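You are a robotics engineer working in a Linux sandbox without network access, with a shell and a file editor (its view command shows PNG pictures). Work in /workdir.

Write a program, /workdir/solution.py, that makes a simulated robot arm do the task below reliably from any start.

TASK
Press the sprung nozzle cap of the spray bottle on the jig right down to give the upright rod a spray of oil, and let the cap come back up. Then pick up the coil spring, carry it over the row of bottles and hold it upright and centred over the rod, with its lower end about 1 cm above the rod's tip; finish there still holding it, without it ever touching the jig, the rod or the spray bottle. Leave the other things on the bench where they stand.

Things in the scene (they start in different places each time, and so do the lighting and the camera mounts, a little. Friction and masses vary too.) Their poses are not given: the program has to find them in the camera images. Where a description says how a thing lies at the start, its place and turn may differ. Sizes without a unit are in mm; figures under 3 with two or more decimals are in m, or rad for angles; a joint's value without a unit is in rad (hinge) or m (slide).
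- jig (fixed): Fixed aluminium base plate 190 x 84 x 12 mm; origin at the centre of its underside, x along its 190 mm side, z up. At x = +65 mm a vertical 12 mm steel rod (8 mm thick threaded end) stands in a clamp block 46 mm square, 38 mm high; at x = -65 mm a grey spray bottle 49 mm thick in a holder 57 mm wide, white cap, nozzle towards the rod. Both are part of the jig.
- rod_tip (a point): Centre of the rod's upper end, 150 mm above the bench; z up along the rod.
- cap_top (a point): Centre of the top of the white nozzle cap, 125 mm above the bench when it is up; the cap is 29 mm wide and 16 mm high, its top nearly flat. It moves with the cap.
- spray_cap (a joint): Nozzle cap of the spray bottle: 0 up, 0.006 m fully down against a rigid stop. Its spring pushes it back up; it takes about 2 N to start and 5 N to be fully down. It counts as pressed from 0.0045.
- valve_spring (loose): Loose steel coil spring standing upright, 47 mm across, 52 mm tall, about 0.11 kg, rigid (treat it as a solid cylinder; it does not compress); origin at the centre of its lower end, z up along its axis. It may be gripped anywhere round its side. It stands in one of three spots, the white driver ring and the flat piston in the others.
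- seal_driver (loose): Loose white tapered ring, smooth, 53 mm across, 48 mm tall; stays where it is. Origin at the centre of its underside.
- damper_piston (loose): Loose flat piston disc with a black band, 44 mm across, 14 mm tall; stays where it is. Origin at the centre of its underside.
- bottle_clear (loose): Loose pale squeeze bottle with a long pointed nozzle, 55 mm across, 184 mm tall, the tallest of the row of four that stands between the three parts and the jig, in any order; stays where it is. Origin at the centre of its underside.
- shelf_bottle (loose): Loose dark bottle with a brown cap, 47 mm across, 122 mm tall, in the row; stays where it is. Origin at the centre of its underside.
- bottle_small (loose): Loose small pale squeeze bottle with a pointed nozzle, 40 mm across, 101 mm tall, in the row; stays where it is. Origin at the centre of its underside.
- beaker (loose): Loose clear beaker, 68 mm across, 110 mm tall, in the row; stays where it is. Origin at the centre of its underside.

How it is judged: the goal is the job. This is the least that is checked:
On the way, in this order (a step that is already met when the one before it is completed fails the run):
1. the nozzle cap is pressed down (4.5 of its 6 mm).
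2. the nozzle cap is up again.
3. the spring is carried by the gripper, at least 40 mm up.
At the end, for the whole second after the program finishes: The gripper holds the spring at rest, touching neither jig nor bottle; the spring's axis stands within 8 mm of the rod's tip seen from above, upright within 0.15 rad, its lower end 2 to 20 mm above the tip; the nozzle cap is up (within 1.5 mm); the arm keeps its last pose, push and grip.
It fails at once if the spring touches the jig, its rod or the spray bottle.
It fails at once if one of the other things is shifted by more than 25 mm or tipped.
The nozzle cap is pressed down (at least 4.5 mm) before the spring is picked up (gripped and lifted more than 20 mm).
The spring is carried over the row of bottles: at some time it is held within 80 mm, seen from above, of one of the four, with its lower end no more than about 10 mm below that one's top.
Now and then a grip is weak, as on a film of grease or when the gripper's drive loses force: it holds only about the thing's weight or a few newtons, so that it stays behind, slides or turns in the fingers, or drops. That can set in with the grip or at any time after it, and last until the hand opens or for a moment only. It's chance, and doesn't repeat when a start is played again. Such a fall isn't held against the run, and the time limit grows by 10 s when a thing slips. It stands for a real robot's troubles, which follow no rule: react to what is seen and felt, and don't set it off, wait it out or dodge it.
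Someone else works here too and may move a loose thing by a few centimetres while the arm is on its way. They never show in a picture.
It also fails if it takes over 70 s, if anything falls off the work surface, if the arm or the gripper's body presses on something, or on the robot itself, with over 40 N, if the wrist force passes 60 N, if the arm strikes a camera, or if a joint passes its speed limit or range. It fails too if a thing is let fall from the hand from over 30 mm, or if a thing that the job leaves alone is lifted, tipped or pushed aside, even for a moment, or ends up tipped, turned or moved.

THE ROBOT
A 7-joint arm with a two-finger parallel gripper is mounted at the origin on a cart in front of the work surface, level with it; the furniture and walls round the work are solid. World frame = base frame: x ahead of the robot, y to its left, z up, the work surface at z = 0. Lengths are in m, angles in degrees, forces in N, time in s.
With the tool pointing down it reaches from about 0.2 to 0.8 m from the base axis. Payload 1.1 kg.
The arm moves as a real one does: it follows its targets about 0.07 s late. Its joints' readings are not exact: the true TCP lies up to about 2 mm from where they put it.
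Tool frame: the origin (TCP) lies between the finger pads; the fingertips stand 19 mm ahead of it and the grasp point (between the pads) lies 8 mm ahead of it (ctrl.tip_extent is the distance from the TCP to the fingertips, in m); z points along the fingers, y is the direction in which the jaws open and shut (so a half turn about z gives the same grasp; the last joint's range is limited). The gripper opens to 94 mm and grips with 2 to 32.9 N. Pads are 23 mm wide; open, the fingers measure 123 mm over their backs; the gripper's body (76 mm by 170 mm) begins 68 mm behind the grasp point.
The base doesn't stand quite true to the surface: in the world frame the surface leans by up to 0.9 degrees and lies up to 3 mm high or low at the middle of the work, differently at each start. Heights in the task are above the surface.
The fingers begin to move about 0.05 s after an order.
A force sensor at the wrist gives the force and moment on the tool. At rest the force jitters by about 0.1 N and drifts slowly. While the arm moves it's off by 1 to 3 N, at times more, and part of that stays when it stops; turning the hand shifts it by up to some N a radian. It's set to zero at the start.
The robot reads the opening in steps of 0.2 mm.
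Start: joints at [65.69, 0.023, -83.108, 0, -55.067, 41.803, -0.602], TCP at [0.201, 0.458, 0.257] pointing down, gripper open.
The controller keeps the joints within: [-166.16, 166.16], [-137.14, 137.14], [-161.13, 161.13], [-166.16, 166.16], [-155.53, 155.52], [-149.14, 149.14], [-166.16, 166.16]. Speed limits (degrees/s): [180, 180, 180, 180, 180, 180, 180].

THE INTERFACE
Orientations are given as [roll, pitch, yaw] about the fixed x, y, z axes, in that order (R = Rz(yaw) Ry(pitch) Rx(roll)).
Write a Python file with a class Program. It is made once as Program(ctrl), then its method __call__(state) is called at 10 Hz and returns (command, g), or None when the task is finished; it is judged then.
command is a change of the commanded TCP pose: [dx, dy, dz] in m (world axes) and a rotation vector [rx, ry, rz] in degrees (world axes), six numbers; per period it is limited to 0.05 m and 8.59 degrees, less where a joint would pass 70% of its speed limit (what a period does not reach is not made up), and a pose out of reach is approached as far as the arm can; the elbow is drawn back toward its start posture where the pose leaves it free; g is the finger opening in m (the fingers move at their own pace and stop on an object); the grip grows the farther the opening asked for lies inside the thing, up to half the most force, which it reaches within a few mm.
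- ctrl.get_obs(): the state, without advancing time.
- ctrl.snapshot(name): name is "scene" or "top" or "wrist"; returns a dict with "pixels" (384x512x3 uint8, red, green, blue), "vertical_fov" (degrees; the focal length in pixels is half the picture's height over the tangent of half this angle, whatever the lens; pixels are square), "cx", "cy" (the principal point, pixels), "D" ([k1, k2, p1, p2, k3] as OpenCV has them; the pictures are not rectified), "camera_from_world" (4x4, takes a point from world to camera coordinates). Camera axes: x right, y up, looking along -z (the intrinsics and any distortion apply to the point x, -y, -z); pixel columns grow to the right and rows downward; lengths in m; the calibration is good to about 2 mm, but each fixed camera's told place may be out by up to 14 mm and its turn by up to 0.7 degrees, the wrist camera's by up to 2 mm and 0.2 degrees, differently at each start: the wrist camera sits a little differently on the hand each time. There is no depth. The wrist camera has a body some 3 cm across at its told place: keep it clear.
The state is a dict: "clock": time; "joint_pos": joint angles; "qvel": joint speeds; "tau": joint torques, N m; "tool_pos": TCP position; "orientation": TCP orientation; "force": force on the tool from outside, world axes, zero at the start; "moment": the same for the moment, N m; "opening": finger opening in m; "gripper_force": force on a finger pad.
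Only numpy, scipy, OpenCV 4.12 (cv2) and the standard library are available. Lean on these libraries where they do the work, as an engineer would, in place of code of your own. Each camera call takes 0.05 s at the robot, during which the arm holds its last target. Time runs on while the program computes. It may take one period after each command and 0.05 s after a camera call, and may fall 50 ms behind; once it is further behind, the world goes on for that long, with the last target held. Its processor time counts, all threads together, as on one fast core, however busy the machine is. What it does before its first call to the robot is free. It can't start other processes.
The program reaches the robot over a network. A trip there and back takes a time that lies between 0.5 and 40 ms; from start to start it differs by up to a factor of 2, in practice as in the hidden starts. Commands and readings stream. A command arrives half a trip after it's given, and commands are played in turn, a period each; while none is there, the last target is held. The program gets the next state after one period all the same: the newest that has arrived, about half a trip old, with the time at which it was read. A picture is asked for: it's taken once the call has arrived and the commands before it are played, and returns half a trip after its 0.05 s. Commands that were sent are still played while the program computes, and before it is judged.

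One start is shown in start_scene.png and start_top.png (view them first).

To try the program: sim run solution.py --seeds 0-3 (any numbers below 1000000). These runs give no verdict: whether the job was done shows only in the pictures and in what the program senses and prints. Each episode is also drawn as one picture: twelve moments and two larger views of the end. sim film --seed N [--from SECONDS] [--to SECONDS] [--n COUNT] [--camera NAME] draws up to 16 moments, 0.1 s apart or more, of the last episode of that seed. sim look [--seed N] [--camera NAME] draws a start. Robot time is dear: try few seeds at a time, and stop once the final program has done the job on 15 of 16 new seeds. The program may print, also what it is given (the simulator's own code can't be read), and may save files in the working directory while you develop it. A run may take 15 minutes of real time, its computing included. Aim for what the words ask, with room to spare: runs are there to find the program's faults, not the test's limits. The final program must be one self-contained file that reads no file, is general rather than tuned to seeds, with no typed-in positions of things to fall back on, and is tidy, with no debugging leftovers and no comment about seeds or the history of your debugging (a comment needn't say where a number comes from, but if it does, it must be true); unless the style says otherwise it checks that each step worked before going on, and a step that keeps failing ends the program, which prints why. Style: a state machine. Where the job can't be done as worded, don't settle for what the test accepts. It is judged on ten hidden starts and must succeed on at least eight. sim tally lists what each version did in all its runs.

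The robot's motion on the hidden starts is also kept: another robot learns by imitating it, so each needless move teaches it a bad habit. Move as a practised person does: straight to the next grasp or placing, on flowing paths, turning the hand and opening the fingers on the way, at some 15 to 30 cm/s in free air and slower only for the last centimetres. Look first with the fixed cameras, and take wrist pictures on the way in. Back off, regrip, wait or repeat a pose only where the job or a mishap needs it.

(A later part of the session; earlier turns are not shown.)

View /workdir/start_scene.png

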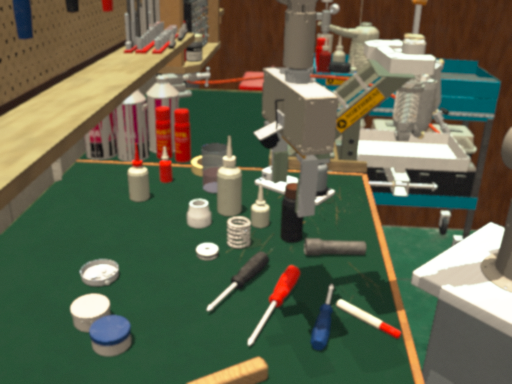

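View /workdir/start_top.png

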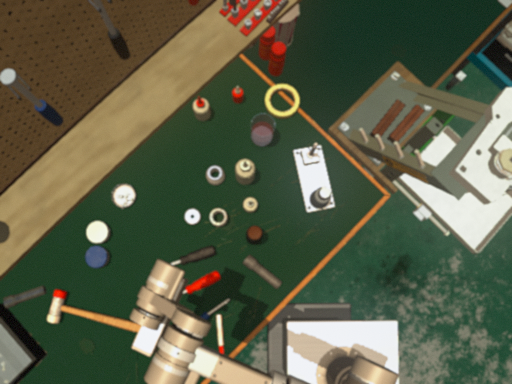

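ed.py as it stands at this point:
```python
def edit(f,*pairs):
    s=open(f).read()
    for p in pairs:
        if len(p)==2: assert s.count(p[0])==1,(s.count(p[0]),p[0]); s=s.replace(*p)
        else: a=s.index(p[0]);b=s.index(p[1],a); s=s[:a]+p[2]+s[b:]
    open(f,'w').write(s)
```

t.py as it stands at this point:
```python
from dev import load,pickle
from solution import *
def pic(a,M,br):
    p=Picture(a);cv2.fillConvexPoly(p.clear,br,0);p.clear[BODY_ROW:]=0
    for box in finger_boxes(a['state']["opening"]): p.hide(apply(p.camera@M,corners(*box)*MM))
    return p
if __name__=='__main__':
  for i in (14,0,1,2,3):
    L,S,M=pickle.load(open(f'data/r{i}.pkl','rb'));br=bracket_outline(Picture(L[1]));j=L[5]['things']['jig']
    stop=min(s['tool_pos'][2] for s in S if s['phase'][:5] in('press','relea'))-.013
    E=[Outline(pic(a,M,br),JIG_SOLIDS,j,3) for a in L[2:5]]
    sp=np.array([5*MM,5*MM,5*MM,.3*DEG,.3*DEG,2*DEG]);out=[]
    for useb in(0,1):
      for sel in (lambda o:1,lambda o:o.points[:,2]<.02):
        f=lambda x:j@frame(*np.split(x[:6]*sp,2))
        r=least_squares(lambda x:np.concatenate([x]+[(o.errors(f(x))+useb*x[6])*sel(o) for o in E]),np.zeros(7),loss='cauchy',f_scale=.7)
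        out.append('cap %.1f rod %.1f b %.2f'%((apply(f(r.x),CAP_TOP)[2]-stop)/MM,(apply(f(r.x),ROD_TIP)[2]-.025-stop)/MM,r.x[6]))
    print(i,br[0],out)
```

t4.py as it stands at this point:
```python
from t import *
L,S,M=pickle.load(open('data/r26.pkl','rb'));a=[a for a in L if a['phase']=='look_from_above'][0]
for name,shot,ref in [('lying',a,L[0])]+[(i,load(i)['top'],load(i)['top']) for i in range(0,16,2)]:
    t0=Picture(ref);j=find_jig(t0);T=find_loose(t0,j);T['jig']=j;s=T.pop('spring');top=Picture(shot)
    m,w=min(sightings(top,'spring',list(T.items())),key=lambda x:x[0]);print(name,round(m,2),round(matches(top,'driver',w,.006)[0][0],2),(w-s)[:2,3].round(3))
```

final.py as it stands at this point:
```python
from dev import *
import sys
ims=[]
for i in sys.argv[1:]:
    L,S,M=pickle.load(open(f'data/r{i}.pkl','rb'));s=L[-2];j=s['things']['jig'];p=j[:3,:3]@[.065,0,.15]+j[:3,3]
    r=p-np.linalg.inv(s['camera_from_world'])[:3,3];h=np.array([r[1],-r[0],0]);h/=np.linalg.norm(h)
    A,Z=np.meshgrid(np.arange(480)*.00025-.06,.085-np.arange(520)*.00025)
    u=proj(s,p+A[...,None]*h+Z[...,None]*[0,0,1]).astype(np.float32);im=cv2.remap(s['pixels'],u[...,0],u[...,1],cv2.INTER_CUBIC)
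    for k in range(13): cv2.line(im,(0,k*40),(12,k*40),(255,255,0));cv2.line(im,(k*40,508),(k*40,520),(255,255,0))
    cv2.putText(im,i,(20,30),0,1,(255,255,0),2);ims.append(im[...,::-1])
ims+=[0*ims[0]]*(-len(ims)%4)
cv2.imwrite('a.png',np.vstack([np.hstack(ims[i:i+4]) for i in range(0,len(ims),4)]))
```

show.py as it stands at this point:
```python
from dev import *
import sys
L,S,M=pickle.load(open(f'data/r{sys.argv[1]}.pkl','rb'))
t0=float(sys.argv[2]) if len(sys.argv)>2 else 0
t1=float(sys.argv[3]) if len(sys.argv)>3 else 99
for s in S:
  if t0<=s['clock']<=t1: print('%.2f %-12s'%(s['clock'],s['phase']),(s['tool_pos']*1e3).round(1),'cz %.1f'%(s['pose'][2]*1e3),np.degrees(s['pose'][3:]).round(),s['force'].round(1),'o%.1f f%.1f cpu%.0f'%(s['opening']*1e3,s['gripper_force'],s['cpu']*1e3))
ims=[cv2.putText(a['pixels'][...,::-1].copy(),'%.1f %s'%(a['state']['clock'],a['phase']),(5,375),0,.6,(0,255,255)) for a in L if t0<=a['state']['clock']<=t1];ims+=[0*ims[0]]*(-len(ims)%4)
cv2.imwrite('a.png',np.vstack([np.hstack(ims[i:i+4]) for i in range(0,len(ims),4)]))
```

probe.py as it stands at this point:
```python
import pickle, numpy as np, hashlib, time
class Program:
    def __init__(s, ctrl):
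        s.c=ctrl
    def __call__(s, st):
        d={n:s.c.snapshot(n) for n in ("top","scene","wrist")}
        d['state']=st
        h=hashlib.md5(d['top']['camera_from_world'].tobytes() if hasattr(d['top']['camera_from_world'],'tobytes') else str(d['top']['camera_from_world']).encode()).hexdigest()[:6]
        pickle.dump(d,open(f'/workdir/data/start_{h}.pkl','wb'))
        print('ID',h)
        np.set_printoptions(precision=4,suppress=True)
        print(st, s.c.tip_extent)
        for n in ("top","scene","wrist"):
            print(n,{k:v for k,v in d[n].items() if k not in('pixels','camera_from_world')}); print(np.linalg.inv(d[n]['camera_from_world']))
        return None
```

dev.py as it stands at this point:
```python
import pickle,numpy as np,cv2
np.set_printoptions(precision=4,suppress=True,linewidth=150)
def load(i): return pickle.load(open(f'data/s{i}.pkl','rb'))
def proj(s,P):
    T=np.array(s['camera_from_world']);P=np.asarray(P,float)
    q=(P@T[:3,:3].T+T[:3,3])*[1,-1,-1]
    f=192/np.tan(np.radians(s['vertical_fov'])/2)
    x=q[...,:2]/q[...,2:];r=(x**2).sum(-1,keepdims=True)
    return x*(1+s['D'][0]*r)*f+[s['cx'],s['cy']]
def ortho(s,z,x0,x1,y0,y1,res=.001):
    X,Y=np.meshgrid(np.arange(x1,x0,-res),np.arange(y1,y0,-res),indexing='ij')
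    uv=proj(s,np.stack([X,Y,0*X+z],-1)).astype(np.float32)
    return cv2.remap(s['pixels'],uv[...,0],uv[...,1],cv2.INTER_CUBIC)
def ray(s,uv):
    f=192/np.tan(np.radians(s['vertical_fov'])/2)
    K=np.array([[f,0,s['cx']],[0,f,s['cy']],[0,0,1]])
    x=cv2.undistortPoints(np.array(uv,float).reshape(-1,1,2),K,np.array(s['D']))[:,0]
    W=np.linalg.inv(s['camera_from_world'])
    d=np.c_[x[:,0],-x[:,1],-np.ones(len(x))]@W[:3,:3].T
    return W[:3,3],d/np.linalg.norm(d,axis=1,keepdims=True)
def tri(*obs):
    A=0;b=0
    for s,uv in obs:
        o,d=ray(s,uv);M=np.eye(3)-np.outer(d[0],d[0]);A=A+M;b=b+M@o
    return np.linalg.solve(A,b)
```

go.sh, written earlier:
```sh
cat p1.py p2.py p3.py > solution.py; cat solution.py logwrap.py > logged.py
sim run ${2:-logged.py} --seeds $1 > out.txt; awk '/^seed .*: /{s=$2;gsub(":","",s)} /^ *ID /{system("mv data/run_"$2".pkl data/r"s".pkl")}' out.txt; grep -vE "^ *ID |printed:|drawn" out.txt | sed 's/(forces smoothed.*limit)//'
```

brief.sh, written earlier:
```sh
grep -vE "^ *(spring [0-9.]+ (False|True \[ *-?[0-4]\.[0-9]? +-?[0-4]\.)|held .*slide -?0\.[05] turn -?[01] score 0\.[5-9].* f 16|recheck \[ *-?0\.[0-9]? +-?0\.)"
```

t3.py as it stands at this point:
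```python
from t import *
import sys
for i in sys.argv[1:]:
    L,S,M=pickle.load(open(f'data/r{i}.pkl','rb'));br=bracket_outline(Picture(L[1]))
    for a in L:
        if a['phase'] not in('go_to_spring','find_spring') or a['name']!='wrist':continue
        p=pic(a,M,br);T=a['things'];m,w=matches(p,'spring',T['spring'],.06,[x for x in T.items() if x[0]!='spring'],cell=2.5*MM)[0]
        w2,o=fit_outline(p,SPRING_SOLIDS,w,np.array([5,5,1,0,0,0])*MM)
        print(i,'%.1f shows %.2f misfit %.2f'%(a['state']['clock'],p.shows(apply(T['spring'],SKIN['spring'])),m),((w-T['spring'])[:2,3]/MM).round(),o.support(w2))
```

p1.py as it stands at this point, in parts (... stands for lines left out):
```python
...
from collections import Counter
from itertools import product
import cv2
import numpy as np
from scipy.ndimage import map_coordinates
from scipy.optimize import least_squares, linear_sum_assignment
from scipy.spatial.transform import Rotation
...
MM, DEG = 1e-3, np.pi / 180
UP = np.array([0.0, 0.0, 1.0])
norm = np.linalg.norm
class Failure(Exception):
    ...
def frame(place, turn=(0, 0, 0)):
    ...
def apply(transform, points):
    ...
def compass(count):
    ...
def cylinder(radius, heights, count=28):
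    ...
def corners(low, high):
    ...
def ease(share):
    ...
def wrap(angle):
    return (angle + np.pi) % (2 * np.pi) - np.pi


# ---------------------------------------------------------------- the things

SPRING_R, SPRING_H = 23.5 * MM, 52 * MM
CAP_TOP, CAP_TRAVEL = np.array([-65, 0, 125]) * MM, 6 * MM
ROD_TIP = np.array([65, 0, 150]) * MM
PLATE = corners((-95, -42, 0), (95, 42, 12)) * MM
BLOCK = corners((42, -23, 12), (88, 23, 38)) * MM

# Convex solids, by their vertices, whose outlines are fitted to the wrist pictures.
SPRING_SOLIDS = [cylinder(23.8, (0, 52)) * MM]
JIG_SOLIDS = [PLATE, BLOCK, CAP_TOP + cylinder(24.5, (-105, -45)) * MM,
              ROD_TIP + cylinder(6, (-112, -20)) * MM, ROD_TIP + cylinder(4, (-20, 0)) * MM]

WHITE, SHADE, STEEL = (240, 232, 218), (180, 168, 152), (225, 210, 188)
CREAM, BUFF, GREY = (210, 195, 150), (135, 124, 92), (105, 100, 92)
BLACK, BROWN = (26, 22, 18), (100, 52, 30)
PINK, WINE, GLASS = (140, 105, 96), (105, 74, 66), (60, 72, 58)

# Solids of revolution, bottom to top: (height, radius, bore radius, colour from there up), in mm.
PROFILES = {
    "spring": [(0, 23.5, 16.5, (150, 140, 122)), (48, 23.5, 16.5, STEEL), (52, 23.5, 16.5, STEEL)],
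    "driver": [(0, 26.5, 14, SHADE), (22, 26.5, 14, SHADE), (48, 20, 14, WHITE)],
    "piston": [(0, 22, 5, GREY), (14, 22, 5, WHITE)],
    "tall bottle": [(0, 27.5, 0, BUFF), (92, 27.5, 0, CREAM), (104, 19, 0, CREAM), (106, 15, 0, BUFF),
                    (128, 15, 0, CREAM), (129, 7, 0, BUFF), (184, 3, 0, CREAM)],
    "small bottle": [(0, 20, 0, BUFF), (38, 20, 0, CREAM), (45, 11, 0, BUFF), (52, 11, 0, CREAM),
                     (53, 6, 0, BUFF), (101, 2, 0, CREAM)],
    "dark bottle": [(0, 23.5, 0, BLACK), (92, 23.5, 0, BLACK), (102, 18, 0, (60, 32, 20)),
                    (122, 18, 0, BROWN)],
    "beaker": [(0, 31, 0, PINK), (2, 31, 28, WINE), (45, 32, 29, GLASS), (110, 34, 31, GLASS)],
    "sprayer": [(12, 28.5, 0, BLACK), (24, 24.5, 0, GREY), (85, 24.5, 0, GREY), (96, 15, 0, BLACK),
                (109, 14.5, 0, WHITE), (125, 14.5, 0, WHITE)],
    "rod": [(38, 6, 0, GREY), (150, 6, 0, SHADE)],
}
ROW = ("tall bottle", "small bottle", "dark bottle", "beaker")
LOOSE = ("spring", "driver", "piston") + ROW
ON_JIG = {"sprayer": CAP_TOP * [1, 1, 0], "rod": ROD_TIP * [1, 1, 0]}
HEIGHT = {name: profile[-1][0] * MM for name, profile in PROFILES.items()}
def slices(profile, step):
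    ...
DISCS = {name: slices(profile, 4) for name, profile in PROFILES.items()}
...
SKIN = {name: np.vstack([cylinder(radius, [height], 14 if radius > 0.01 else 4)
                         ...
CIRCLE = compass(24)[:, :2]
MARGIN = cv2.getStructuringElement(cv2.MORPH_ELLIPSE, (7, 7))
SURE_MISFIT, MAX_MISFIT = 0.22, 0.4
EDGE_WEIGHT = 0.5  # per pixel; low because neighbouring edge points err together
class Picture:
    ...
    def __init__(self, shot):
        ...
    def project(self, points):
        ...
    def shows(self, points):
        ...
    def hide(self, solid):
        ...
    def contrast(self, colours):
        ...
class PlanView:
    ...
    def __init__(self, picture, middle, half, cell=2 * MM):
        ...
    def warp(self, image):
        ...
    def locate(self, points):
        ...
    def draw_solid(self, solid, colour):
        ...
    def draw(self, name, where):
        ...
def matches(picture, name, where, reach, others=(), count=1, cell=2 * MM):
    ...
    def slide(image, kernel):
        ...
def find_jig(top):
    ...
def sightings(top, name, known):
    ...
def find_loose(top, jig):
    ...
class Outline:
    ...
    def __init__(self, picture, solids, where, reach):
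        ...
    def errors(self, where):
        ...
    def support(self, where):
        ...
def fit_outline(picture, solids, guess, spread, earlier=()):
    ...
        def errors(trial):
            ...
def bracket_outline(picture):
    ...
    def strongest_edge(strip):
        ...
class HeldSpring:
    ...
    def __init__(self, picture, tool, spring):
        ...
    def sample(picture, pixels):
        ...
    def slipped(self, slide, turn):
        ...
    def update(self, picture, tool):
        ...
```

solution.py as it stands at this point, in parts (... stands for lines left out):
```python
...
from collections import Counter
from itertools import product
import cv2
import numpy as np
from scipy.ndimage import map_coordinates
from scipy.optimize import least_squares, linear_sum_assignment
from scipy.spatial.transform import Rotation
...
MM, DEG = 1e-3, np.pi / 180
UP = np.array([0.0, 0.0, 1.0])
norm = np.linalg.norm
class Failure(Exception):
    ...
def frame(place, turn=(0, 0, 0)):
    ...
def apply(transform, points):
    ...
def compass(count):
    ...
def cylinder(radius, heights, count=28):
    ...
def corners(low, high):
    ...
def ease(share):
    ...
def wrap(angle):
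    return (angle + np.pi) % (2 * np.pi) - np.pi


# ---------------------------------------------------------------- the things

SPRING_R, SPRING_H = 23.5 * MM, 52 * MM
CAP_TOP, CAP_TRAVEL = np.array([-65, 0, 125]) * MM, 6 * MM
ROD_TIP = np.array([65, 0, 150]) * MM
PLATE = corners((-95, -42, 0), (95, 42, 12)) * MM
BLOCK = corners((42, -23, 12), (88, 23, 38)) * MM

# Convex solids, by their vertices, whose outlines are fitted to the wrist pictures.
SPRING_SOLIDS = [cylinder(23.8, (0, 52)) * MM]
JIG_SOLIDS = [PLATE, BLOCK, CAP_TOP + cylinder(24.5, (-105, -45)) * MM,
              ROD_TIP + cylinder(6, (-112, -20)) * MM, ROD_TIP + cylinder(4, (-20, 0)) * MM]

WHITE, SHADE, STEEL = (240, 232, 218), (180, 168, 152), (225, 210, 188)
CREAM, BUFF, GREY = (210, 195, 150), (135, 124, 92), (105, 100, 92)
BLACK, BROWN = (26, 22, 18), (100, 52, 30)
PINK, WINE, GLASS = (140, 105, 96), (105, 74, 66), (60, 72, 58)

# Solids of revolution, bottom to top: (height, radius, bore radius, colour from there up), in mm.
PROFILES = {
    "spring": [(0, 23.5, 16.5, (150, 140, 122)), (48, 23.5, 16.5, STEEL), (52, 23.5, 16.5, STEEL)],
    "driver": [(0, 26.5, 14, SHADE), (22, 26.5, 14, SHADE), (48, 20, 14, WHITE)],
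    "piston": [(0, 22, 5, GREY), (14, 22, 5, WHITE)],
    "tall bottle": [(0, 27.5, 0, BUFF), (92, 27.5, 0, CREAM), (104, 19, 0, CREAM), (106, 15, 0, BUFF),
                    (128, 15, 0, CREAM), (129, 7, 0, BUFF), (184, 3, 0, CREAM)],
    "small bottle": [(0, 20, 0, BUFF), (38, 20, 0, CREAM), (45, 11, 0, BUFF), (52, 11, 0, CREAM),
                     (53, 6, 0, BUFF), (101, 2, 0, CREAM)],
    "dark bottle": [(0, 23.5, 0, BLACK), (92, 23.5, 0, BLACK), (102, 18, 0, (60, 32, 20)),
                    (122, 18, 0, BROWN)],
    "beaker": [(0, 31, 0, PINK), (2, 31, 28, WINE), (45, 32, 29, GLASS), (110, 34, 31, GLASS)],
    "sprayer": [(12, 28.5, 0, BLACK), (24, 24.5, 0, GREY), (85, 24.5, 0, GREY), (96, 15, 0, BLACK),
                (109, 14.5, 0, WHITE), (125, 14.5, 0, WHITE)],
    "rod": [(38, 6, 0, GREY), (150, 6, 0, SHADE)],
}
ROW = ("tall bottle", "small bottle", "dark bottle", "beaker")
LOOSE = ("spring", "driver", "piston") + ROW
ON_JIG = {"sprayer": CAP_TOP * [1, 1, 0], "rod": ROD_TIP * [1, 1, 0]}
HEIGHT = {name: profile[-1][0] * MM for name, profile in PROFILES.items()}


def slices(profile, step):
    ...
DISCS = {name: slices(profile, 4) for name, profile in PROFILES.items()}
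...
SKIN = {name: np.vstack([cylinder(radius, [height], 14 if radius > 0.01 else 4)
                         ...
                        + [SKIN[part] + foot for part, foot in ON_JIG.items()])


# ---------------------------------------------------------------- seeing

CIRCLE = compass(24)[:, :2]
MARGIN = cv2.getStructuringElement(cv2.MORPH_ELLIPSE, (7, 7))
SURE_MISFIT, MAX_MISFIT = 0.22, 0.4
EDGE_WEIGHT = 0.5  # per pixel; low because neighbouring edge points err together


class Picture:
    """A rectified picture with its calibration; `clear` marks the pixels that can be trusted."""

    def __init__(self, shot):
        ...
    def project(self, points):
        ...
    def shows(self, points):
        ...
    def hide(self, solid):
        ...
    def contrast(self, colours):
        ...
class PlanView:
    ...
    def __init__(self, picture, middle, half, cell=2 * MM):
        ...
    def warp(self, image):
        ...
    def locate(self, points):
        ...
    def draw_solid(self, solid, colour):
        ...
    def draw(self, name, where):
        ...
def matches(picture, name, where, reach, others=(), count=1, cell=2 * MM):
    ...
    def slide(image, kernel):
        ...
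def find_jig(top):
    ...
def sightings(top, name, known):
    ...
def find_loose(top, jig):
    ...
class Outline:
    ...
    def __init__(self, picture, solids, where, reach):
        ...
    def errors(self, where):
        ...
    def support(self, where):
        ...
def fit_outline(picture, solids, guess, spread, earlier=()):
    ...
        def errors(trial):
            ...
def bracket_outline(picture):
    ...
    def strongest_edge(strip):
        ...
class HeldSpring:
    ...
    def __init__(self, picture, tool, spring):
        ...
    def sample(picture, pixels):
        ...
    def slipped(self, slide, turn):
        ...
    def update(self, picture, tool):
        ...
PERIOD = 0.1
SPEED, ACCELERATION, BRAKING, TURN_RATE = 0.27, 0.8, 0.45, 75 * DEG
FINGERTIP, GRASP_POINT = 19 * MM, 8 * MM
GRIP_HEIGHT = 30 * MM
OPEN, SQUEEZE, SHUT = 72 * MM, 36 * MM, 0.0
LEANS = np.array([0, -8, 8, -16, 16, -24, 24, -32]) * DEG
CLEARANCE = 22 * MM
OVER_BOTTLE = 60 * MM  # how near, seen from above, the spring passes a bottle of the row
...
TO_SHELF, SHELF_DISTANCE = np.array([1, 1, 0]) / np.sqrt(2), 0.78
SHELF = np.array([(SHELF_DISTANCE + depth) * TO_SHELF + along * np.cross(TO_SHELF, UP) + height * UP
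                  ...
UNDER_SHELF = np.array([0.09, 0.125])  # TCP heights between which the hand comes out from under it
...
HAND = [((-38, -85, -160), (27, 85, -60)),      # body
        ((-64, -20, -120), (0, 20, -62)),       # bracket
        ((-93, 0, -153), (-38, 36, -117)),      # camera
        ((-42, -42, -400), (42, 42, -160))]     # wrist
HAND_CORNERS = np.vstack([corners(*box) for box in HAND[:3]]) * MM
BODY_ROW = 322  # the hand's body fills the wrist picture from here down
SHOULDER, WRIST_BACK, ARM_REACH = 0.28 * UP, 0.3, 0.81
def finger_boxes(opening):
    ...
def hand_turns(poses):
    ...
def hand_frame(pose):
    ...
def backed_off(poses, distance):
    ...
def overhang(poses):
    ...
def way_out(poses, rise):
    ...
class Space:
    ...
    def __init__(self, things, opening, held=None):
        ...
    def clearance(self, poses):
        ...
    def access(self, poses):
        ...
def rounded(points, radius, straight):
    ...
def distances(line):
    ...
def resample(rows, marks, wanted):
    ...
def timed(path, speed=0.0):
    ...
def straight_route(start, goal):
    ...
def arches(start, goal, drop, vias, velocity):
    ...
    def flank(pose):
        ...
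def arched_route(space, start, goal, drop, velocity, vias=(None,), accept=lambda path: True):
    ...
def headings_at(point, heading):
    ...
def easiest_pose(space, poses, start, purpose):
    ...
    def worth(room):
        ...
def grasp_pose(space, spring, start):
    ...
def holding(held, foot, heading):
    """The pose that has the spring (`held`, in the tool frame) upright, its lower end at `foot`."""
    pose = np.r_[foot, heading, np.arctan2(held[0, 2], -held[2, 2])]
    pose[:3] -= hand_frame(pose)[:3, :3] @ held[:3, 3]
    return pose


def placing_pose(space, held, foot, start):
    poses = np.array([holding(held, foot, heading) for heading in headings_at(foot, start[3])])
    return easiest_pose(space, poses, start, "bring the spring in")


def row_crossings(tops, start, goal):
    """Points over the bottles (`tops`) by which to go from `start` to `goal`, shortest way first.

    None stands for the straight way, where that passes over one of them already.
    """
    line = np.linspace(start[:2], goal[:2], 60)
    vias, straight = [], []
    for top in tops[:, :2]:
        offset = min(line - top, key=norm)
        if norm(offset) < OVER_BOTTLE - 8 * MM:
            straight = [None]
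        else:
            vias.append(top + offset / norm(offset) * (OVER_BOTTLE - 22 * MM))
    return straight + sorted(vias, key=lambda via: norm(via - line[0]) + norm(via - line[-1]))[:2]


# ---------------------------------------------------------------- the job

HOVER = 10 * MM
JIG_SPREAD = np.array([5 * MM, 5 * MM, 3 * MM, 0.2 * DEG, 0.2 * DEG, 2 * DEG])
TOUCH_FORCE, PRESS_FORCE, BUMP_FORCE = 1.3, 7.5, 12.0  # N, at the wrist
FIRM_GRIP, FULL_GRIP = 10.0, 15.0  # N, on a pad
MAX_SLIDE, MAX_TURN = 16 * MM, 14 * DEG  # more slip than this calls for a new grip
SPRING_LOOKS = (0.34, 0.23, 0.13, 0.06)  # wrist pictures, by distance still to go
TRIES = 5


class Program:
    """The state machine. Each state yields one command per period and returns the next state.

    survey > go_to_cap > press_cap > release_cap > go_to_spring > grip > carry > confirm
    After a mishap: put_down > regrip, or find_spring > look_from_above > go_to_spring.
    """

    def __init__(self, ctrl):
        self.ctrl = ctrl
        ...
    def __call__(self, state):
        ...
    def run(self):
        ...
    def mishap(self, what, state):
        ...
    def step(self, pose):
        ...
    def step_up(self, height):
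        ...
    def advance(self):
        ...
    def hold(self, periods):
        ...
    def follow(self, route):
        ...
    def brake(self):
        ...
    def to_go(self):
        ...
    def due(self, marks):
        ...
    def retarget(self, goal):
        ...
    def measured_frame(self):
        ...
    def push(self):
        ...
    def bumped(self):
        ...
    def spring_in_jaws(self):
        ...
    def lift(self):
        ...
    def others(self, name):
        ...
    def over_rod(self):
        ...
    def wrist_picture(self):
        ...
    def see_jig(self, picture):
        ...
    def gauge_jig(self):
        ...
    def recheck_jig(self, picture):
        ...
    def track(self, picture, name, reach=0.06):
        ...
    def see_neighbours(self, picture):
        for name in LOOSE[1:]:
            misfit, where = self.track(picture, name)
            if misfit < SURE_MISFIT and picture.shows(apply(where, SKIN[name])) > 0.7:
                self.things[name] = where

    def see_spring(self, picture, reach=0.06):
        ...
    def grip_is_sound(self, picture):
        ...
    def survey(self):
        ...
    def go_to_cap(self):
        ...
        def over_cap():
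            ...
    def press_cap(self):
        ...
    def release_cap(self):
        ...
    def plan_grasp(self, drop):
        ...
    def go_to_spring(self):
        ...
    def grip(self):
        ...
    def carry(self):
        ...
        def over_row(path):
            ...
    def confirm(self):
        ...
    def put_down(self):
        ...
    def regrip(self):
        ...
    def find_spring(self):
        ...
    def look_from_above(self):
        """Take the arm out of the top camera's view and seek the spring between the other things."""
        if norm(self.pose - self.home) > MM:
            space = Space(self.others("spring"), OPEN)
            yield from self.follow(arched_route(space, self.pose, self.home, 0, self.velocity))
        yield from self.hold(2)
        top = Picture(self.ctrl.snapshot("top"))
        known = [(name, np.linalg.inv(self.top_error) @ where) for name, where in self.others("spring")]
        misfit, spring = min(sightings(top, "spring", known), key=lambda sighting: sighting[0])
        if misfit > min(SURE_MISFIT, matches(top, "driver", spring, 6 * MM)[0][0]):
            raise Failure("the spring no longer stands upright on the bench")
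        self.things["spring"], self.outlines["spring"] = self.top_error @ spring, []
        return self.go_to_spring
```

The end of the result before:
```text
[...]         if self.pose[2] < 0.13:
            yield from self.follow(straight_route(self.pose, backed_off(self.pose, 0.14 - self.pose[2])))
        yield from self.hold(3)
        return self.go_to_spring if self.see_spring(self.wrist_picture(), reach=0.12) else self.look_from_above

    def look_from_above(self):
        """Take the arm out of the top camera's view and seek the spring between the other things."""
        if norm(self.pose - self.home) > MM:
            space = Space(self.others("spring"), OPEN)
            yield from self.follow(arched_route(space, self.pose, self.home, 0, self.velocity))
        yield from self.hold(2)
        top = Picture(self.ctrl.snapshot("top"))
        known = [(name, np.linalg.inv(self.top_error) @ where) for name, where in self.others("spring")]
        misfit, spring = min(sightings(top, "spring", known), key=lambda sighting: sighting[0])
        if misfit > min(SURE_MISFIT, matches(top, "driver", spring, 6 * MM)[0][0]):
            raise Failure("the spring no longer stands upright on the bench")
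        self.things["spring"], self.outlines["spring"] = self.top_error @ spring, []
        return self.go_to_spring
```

```bash
cd /workdir; python3 - <<'E'
from ed import edit
edit('p3.py',('min(SURE_MISFIT, matches(top, "driver", spring, 6 * MM)[0][0])','SURE_MISFIT'))
edit('p2.py',('def placing_pose(space, held, foot, start):\n','def placing_pose(space, held, foot, start):\n    """The pose for bringing the held spring\'s lower end to `foot`."""\n'))
E
cat p1.py p2.py p3.py > solution.py; cat > t4.py <<'E'
from t import *
import solution as So
tops=[Picture(load(i)['top']) for i in range(16)]+[Picture(pickle.load(open(f'data/r{i}.pkl','rb'))[0][0]) for i in range(20,30)]
TT=[find_loose(t,find_jig(t)) for t in tops]
for bore,col in((16.5,150),(16.5,175),(15.5,150),(15.5,175)):
    c=(col,int(col*.93),int(col*.81));DISCS['spring']=slices([(0,23.5,bore,c),(48,23.5,bore,STEEL),(52,23.5,bore,STEEL)],4)
    R=np.array([[matches(t,a,T[b],.014)[0][0] for a,b in(('spring','spring'),('driver','driver'),('spring','driver'),('driver','spring'))] for t,T in zip(tops,TT)])
    m=R[:,2]+R[:,3]-R[:,0]-R[:,1];print(bore,col,R.mean(0).round(3),'margin min %.3f mean %.3f sd %.3f'%(m.min(),m.mean(),m.std()))
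R=np.array([[matches(t,a,T[b],.014)[0][0] for a,b in(('piston','piston'),('small bottle','small bottle'),('piston','small bottle'),('small bottle','piston'))] for t,T in zip(tops,TT)])
m=R[:,2]+R[:,3]-R[:,0]-R[:,1];print('piston/small',R.mean(0).round(3),m.min(),m.mean(),m.std())
for r,b in((22,3.5),(23,3.5)):
  DISCS['piston']=slices([(0,r,b,GREY),(14,r,b,(255,248,235))],4)
  R=np.array([[matches(t,a,T[b],.014)[0][0] for a,b in(('piston','piston'),('small bottle','small bottle'),('piston','small bottle'),('small bottle','piston'))] for t,T in zip(tops,TT)])
  m=R[:,2]+R[:,3]-R[:,0]-R[:,1];print('piston/small',r,b,R.mean(0).round(3),m.min(),m.mean(),m.std())
E
python3 t4.py
```

View /workdir/pics/film_43_7.png

```text
16.5 150 [0.082 0.05  0.188 0.12 ] margin min 0.111 mean 0.175 sd 0.056
16.5 175 [0.083 0.05  0.171 0.12 ] margin min 0.103 mean 0.158 sd 0.051
15.5 150 [0.087 0.05  0.14  0.12 ] margin min 0.069 mean 0.122 sd 0.044
15.5 175 [0.091 0.05  0.131 0.12 ] margin min 0.064 mean 0.109 sd 0.038
piston/small [0.087 0.043 0.076 0.247] 0.13734428584575653 0.19238436028647882 0.03329933260059379
piston/small 22 3.5 [0.069 0.043 0.075 0.247] 0.14997601509094238 0.20904997614427254 0.037002487468952586
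piston/small 23 3.5 [0.036 0.043 0.097 0.247] 0.19994450360536575 0.26467294639979416 0.04487455825906925
```

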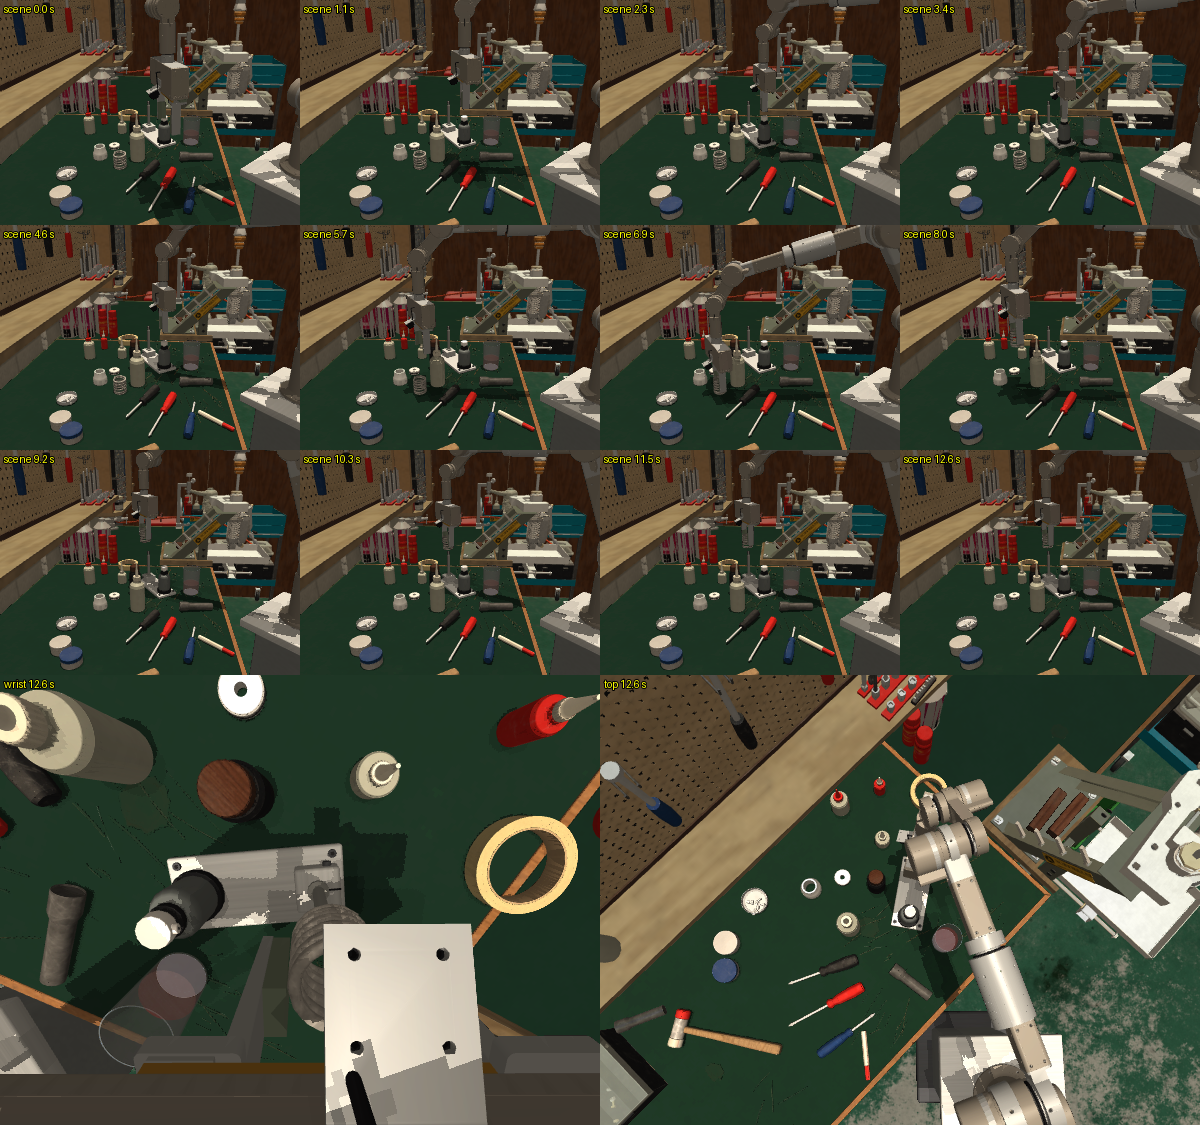

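```bash
cd /workdir; sed -i 's/"piston": \[(0, 22, 5, GREY), (14, 22, 5, WHITE)\]/"piston": [(0, 22.5, 4, GREY), (14, 22.5, 4, WHITE)]/' p1.py
cat > audit.py <<'E'
from t import *
import sys
for i in sys.argv[1:]:
    L,S,M=pickle.load(open(f'data/r{i}.pkl','rb'));a,b=Picture(L[0]),Picture(L[-1]);T=find_loose(a,find_jig(a));o=[]
    for n in LOOSE[1:]:
        u,v=a.project(apply(T[n],HEIGHT[n]*.6*UP)[None])[0].astype(int)
        r=cv2.matchTemplate(b.pixels[v-24:v+25,u-24:u+25],a.pixels[v-13:v+14,u-13:u+14],cv2.TM_CCOEFF_NORMED);r=cv2.resize(r,None,fx=9,fy=9,interpolation=cv2.INTER_LANCZOS4);_,m,_,p=cv2.minMaxLoc(r)
        o.append('%s %.1f'%(n[:3],norm(np.array(p)-103)/9*2.8) if m>.8 else n[:3]+' hid')
    W=L[-1]['things'];h=L[-1]['held'][0];tops=np.array([apply(W[n],HEIGHT[n]*UP) for n in ROW])
    F=np.array([s['tool_pos']+Rotation.from_euler('xyz',s['orientation'],degrees=True).apply(h[:3,3]) for s in S if s['phase']=='carry']);d=F[:,None]-tops
    oth=[x for x in W.items() if x[0]!='spring'];P=lambda ph:np.array([np.r_[s['tool_pos'],S[k-2]['pose'][3:]] for k,s in enumerate(S) if s['phase']==ph])
    print(i,o,'row %.0f'%(norm(d[...,:2],axis=2)[d[...,2]>0].min()/MM),'clear in %.0f out %.0f'%(Space(oth,OPEN).clearance(P('go_to_spring')[6:]).min()/MM,Space(oth,.047,h).clearance(P('carry')[:-4]).min()/MM),'F %.1f'%max(norm(s['force']) for s in S if s['phase'] in('grip','carry','confirm') or s['phase']=='go_to_spring' and s['opening']>.01))
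E
bash go.sh 100-107 | bash brief.sh | grep -v "stop err"; python3 final.py $(seq 100 107); python3 audit.py $(seq 100 107)
```

View /workdir/a.png

```text
seed 100: ran (12.17 s, 0.16 s of it while the program computed)
  peaks : {'wrist_N': 10.79, 'joint_speed': 0.19}
      plan [87.  0.] room 25
      moved dark bottle [-5.  8.]
      spring 5.8 True [-3.7  5.7  0.2]
      recheck [ 0.6 -1.2]
    Done: the rod is sprayed and the spring is held over its tip.
seed 101: ran (11.92 s, 0.12 s of it while the program computed)
  peaks : {'wrist_N': 9.95, 'joint_speed': 0.18}
      plan [66.  0.] room 40
      held 7.6: slide -0.5 turn 0 score 0.99 f 13.2
      held 8.0: slide -0.5 turn 0 score 0.99 f 13.2
      held 8.2: slide -0.5 turn 0 score 0.99 f 13.2
      held 8.7: slide -0.5 turn 0 score 0.99 f 13.2
      held 9.1: slide -0.5 turn 0 score 0.99 f 13.2
      held 9.6: slide -0.5 turn 0 score 0.99 f 13.2
      recheck [-0.1 -1. ]
      held 10.4: slide -0.5 turn 0 score 0.99 f 13.2
    Done: the rod is sprayed and the spring is held over its tip.
seed 102: ran (19.42 s, 0.24 s of it while the program computed)
  peaks : {'wrist_N': 45.77, 'joint_speed': 0.19}; upsets: ['valve_spring was moved 26 mm at 5.6 s']
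      plan [66.  0.] room 40
      spring 5.8 True [-26.9   7.8   0.1]
      plan [66.  0.] room 40
    7.0 s: the hand touched something; next: find_spring.
      plan [66.  0.] room 40
    9.4 s: the hand touched something; next: find_spring.
      plan [66.  0.] room 40
    11.8 s: the hand touched something; next: find_spring.
      plan [66.  0.] room 40
    14.2 s: the hand touched something; next: find_spring.
      plan [66.  0.] room 40
    16.6 s: the hand touched something; next: find_spring.
    Stopped in state 'go_to_spring': no success in 5 tries.
seed 103: ran (12.79 s, 0.17 s of it while the program computed)
  peaks : {'wrist_N': 10.2, 'joint_speed': 0.5}; upsets: ['valve_spring was moved 18 mm at 1.4 s']
      plan [6. 8.] room 13
      spring 4.7 True [ -2.6 -15.2  -0.4]
      moved small bottle [-5.  5.]
      plan [-74.  -8.] room 11
      plan [-70.  -8.] room 8
      recheck [-2.9  1.7]
    Done: the rod is sprayed and the spring is held over its tip.
seed 104: ran (12.34 s, 0.13 s of it while the program computed)
  peaks : {'wrist_N': 10.78, 'joint_speed': 0.22}
      plan [100.   0.] room 26
    Done: the rod is sprayed and the spring is held over its tip.
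seed 105: ran (11.44 s, 0.21 s of it while the program computed)
  peaks : {'wrist_N': 11.26, 'joint_speed': 0.51}; upsets: ['valve_spring was moved 29 mm at 2.8 s']
      plan [66.  0.] room 22
      spring 5.0 True [16.8 19.7  0.1]
      plan [26.  0.] room 22
      recheck [ 0.  -2.2]
    Done: the rod is sprayed and the spring is held over its tip.
seed 106: ran (11.28 s, 0.26 s of it while the program computed)
  peaks : {'wrist_N': 10.43, 'joint_speed': 0.24}
      plan [66.  0.] room 22
      moved tall bottle [-10.   3.]
      moved driver [-8.  5.]
    Done: the rod is sprayed and the spring is held over its tip.
seed 107: stopped at 3.21 s: the force at the wrist passed 60 N (3.21 s, 0.14 s of it while the program computed)
  peaks : {'wrist_N': 62.57, 'joint_speed': 0.21}
8 run
100 ['dri 0.0', 'pis 0.0', 'tal 0.0', 'sma 0.0', 'dar 0.0', 'bea 0.0'] row 20 clear in 26 out 26 F 3.5
101 ['dri 0.0', 'pis 0.4', 'tal 1.4', 'sma hid', 'dar 1.7', 'bea 0.0'] row 34 clear in 36 out 40 F 4.5
Traceback (most recent call last):
  File "/workdir/final.py", line 5, in <module>
    L,S,M=pickle.load(open(f'data/r{i}.pkl','rb'));s=L[-2];j=s['things']['jig'];p=j[:3,:3]@[.065,0,.15]+j[:3,3]
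                      ~~~~^^^^^^^^^^^^^^^^^^^^^^^
FileNotFoundError: [Errno 2] No such file or directory: 'data/r107.pkl'
Traceback (most recent call last):
  File "/workdir/audit.py", line 9, in <module>
    W=L[-1]['things'];h=L[-1]['held'][0];tops=np.array([apply(W[n],HEIGHT[n]*UP) for n in ROW])
                        ~~~~~~~~~~~~~^^^
TypeError: 'NoneType' object is not subscriptable
```

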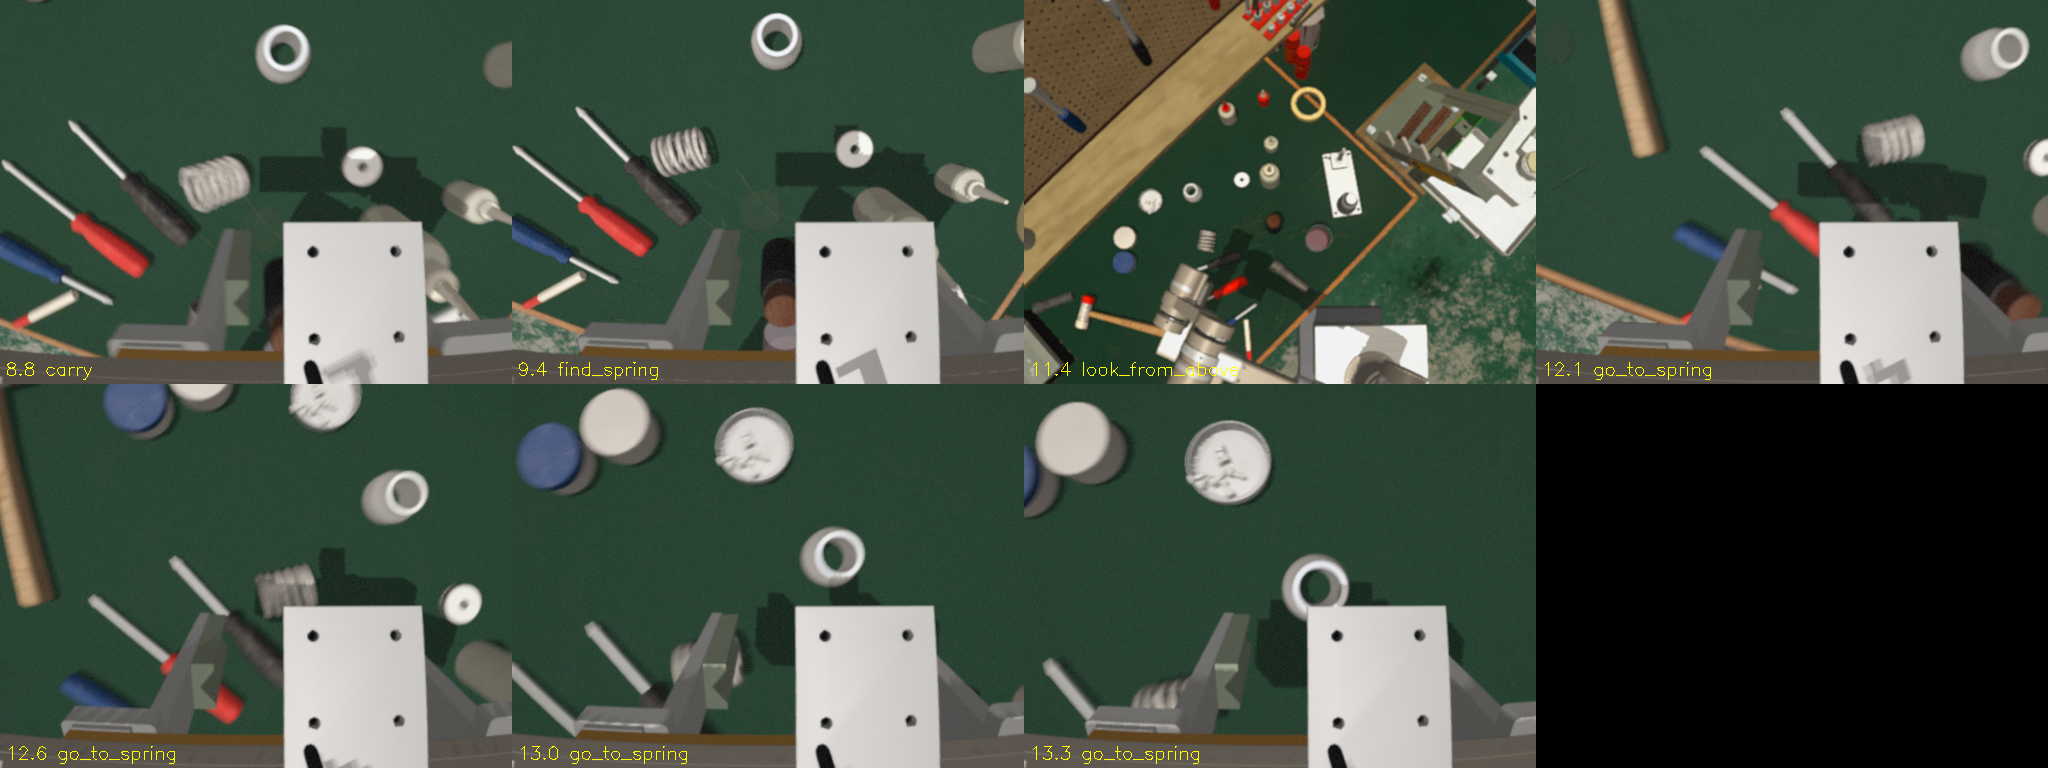

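```bash
cd /workdir; python3 show.py 102 5.7 8.6 | cut -c1-105|head -18; sim film --seed 107 --from 1.7 --to 3.2 --n 12 --camera wrist; ls -t pics | head -3; cp pics/$(ls -t pics | head -1) b.png
```

View /workdir/a.png

View /workdir/b.png

```text
5.75 go_to_spring [449.9 221.  177.8] cz 172.6 [66.  0.] [0.2 1.7 0.7] o72.1 f0.0 cpu59
5.92 go_to_spring [446.  248.5 176.8] cz 168.3 [66.  0.] [ 0.9 -1.9  0.8] o72.1 f0.0 cpu0
6.02 go_to_spring [442.4 272.4 175. ] cz 161.1 [66.  0.] [-0.2  0.6  0.4] o72.1 f0.0 cpu0
6.12 go_to_spring [436.  298.  169.9] cz 150.7 [66.  0.] [ 0.5 -0.9 -0.4] o72.1 f0.0 cpu0
6.22 go_to_spring [426.9 321.3 161.7] cz 134.2 [66.  0.] [-1.4  0.6  0.9] o72.1 f0.0 cpu0
6.32 go_to_spring [417.9 343.1 150.2] cz 111.3 [66.  0.] [-1.3  0.1 -1.1] o72.1 f0.0 cpu28
6.47 go_to_spring [412.4 363.9 134.2] cz 88.3 [66.  0.] [ 0.4 -1.6  1. ] o72.1 f0.0 cpu14
6.58 go_to_spring [409.5 373.6 112. ] cz 69.1 [66.  0.] [0.4 0.5 0.6] o72.1 f0.0 cpu33
6.73 go_to_spring [403.9 374.2  82.4] cz 54.2 [66.  0.] [ 0.4 -0.8  2.2] o72.1 f0.0 cpu19
6.83 go_to_spring [405.4 375.5  66.9] cz 43.7 [66.  0.] [-0.1  0.4  0.9] o72.1 f0.0 cpu0
6.93 go_to_spring [404.2 374.4  51.6] cz 38.3 [66.  0.] [-0.5  0.7 -0.7] o72.1 f0.0 cpu1
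7.03 find_spring  [404.2 374.5  45.5] cz 35.8 [66.  0.] [-3.8 -4.2 38.6] o72.1 f19.0 cpu0
7.13 find_spring  [404.3 374.5  45.3] cz 34.7 [66.  0.] [-5.6 -6.3 43.1] o72.1 f20.7 cpu0
7.23 find_spring  [407.5 377.4  43.3] cz 40.6 [66.  0.] [1.3 2.6 1.2] o72.1 f0.5 cpu0
7.33 find_spring  [408.2 378.   40.5] cz 49.6 [66.  0.] [ 3.4  0.6 14.4] o72.1 f5.0 cpu0
7.43 find_spring  [407.9 377.7  41.1] cz 67.4 [66.  0.] [6.4 3.7 4.9] o71.9 f4.0 cpu0
7.53 find_spring  [405.3 375.3  46.7] cz 89.1 [66.  0.] [ 3.7  3.  -2.7] o71.9 f1.3 cpu0
7.63 find_spring  [400.5 371.   63.3] cz 107.3 [66.  0.] [ 1.2  0.5 -1.5] o72.1 f0.0 cpu0
picture: /workdir/pics/part_0_107.png
part_0_107.png
film_51_107.png
film_51_106.png
```

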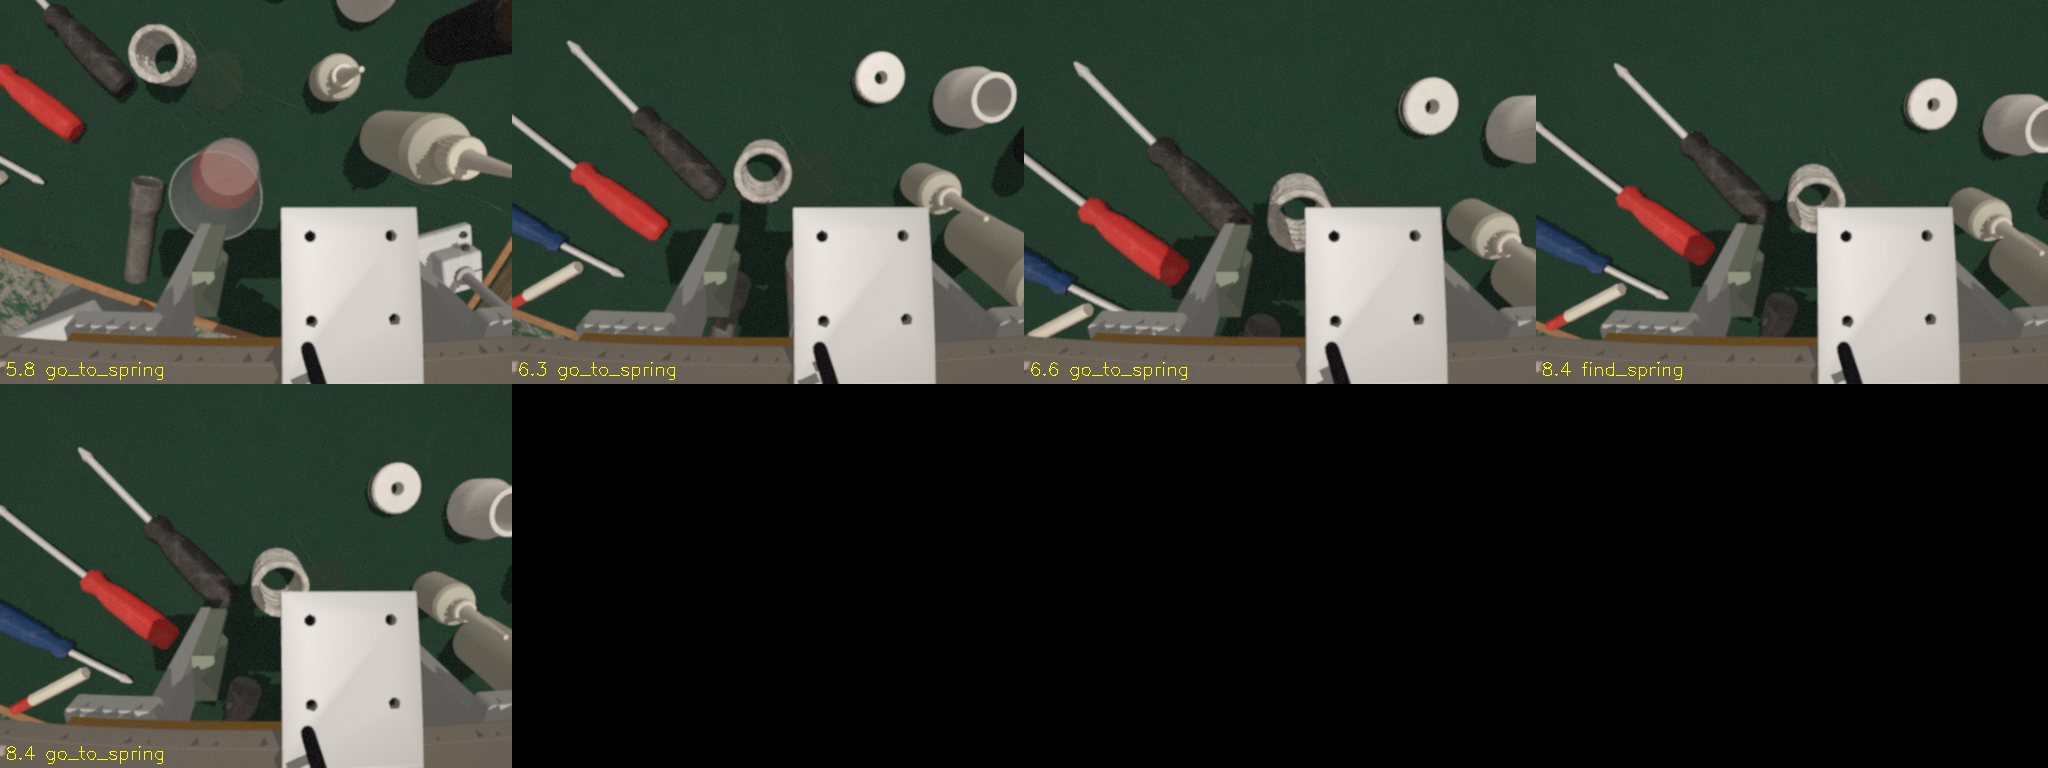

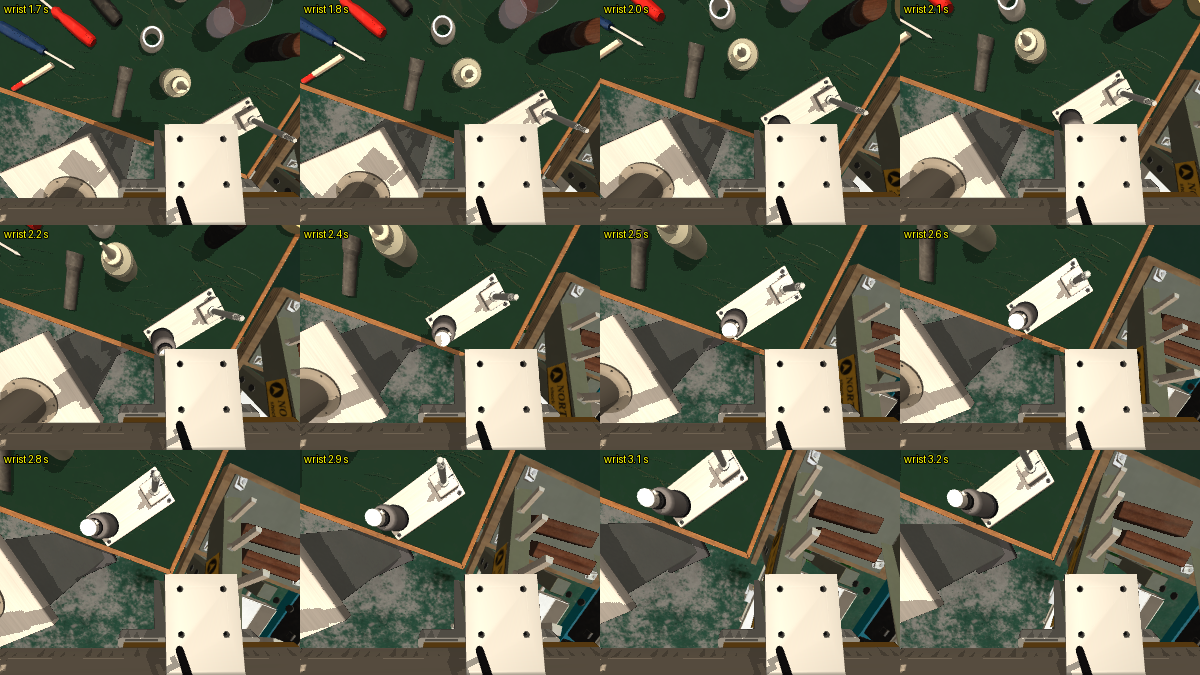

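```bash
cd /workdir; sim run probe.py --seeds 107 | awk '/ID/{system("mv data/start_"$2".pkl data/s107.pkl")}'; sim look --seed 107 --camera top; f=$(ls -t pics/* | head -1); python3 -c "
from dev import *
a=cv2.imread('$f');print(a.shape, np.abs(a[...,::-1].astype(int)-load(107)['top']['pixels']).mean() if a.shape[0]==384 else '')"; cp $f a.png
```

View /workdir/a.png

```text
picture: /workdir/pics/look_1.png
(384, 512, 3) 0.0
```

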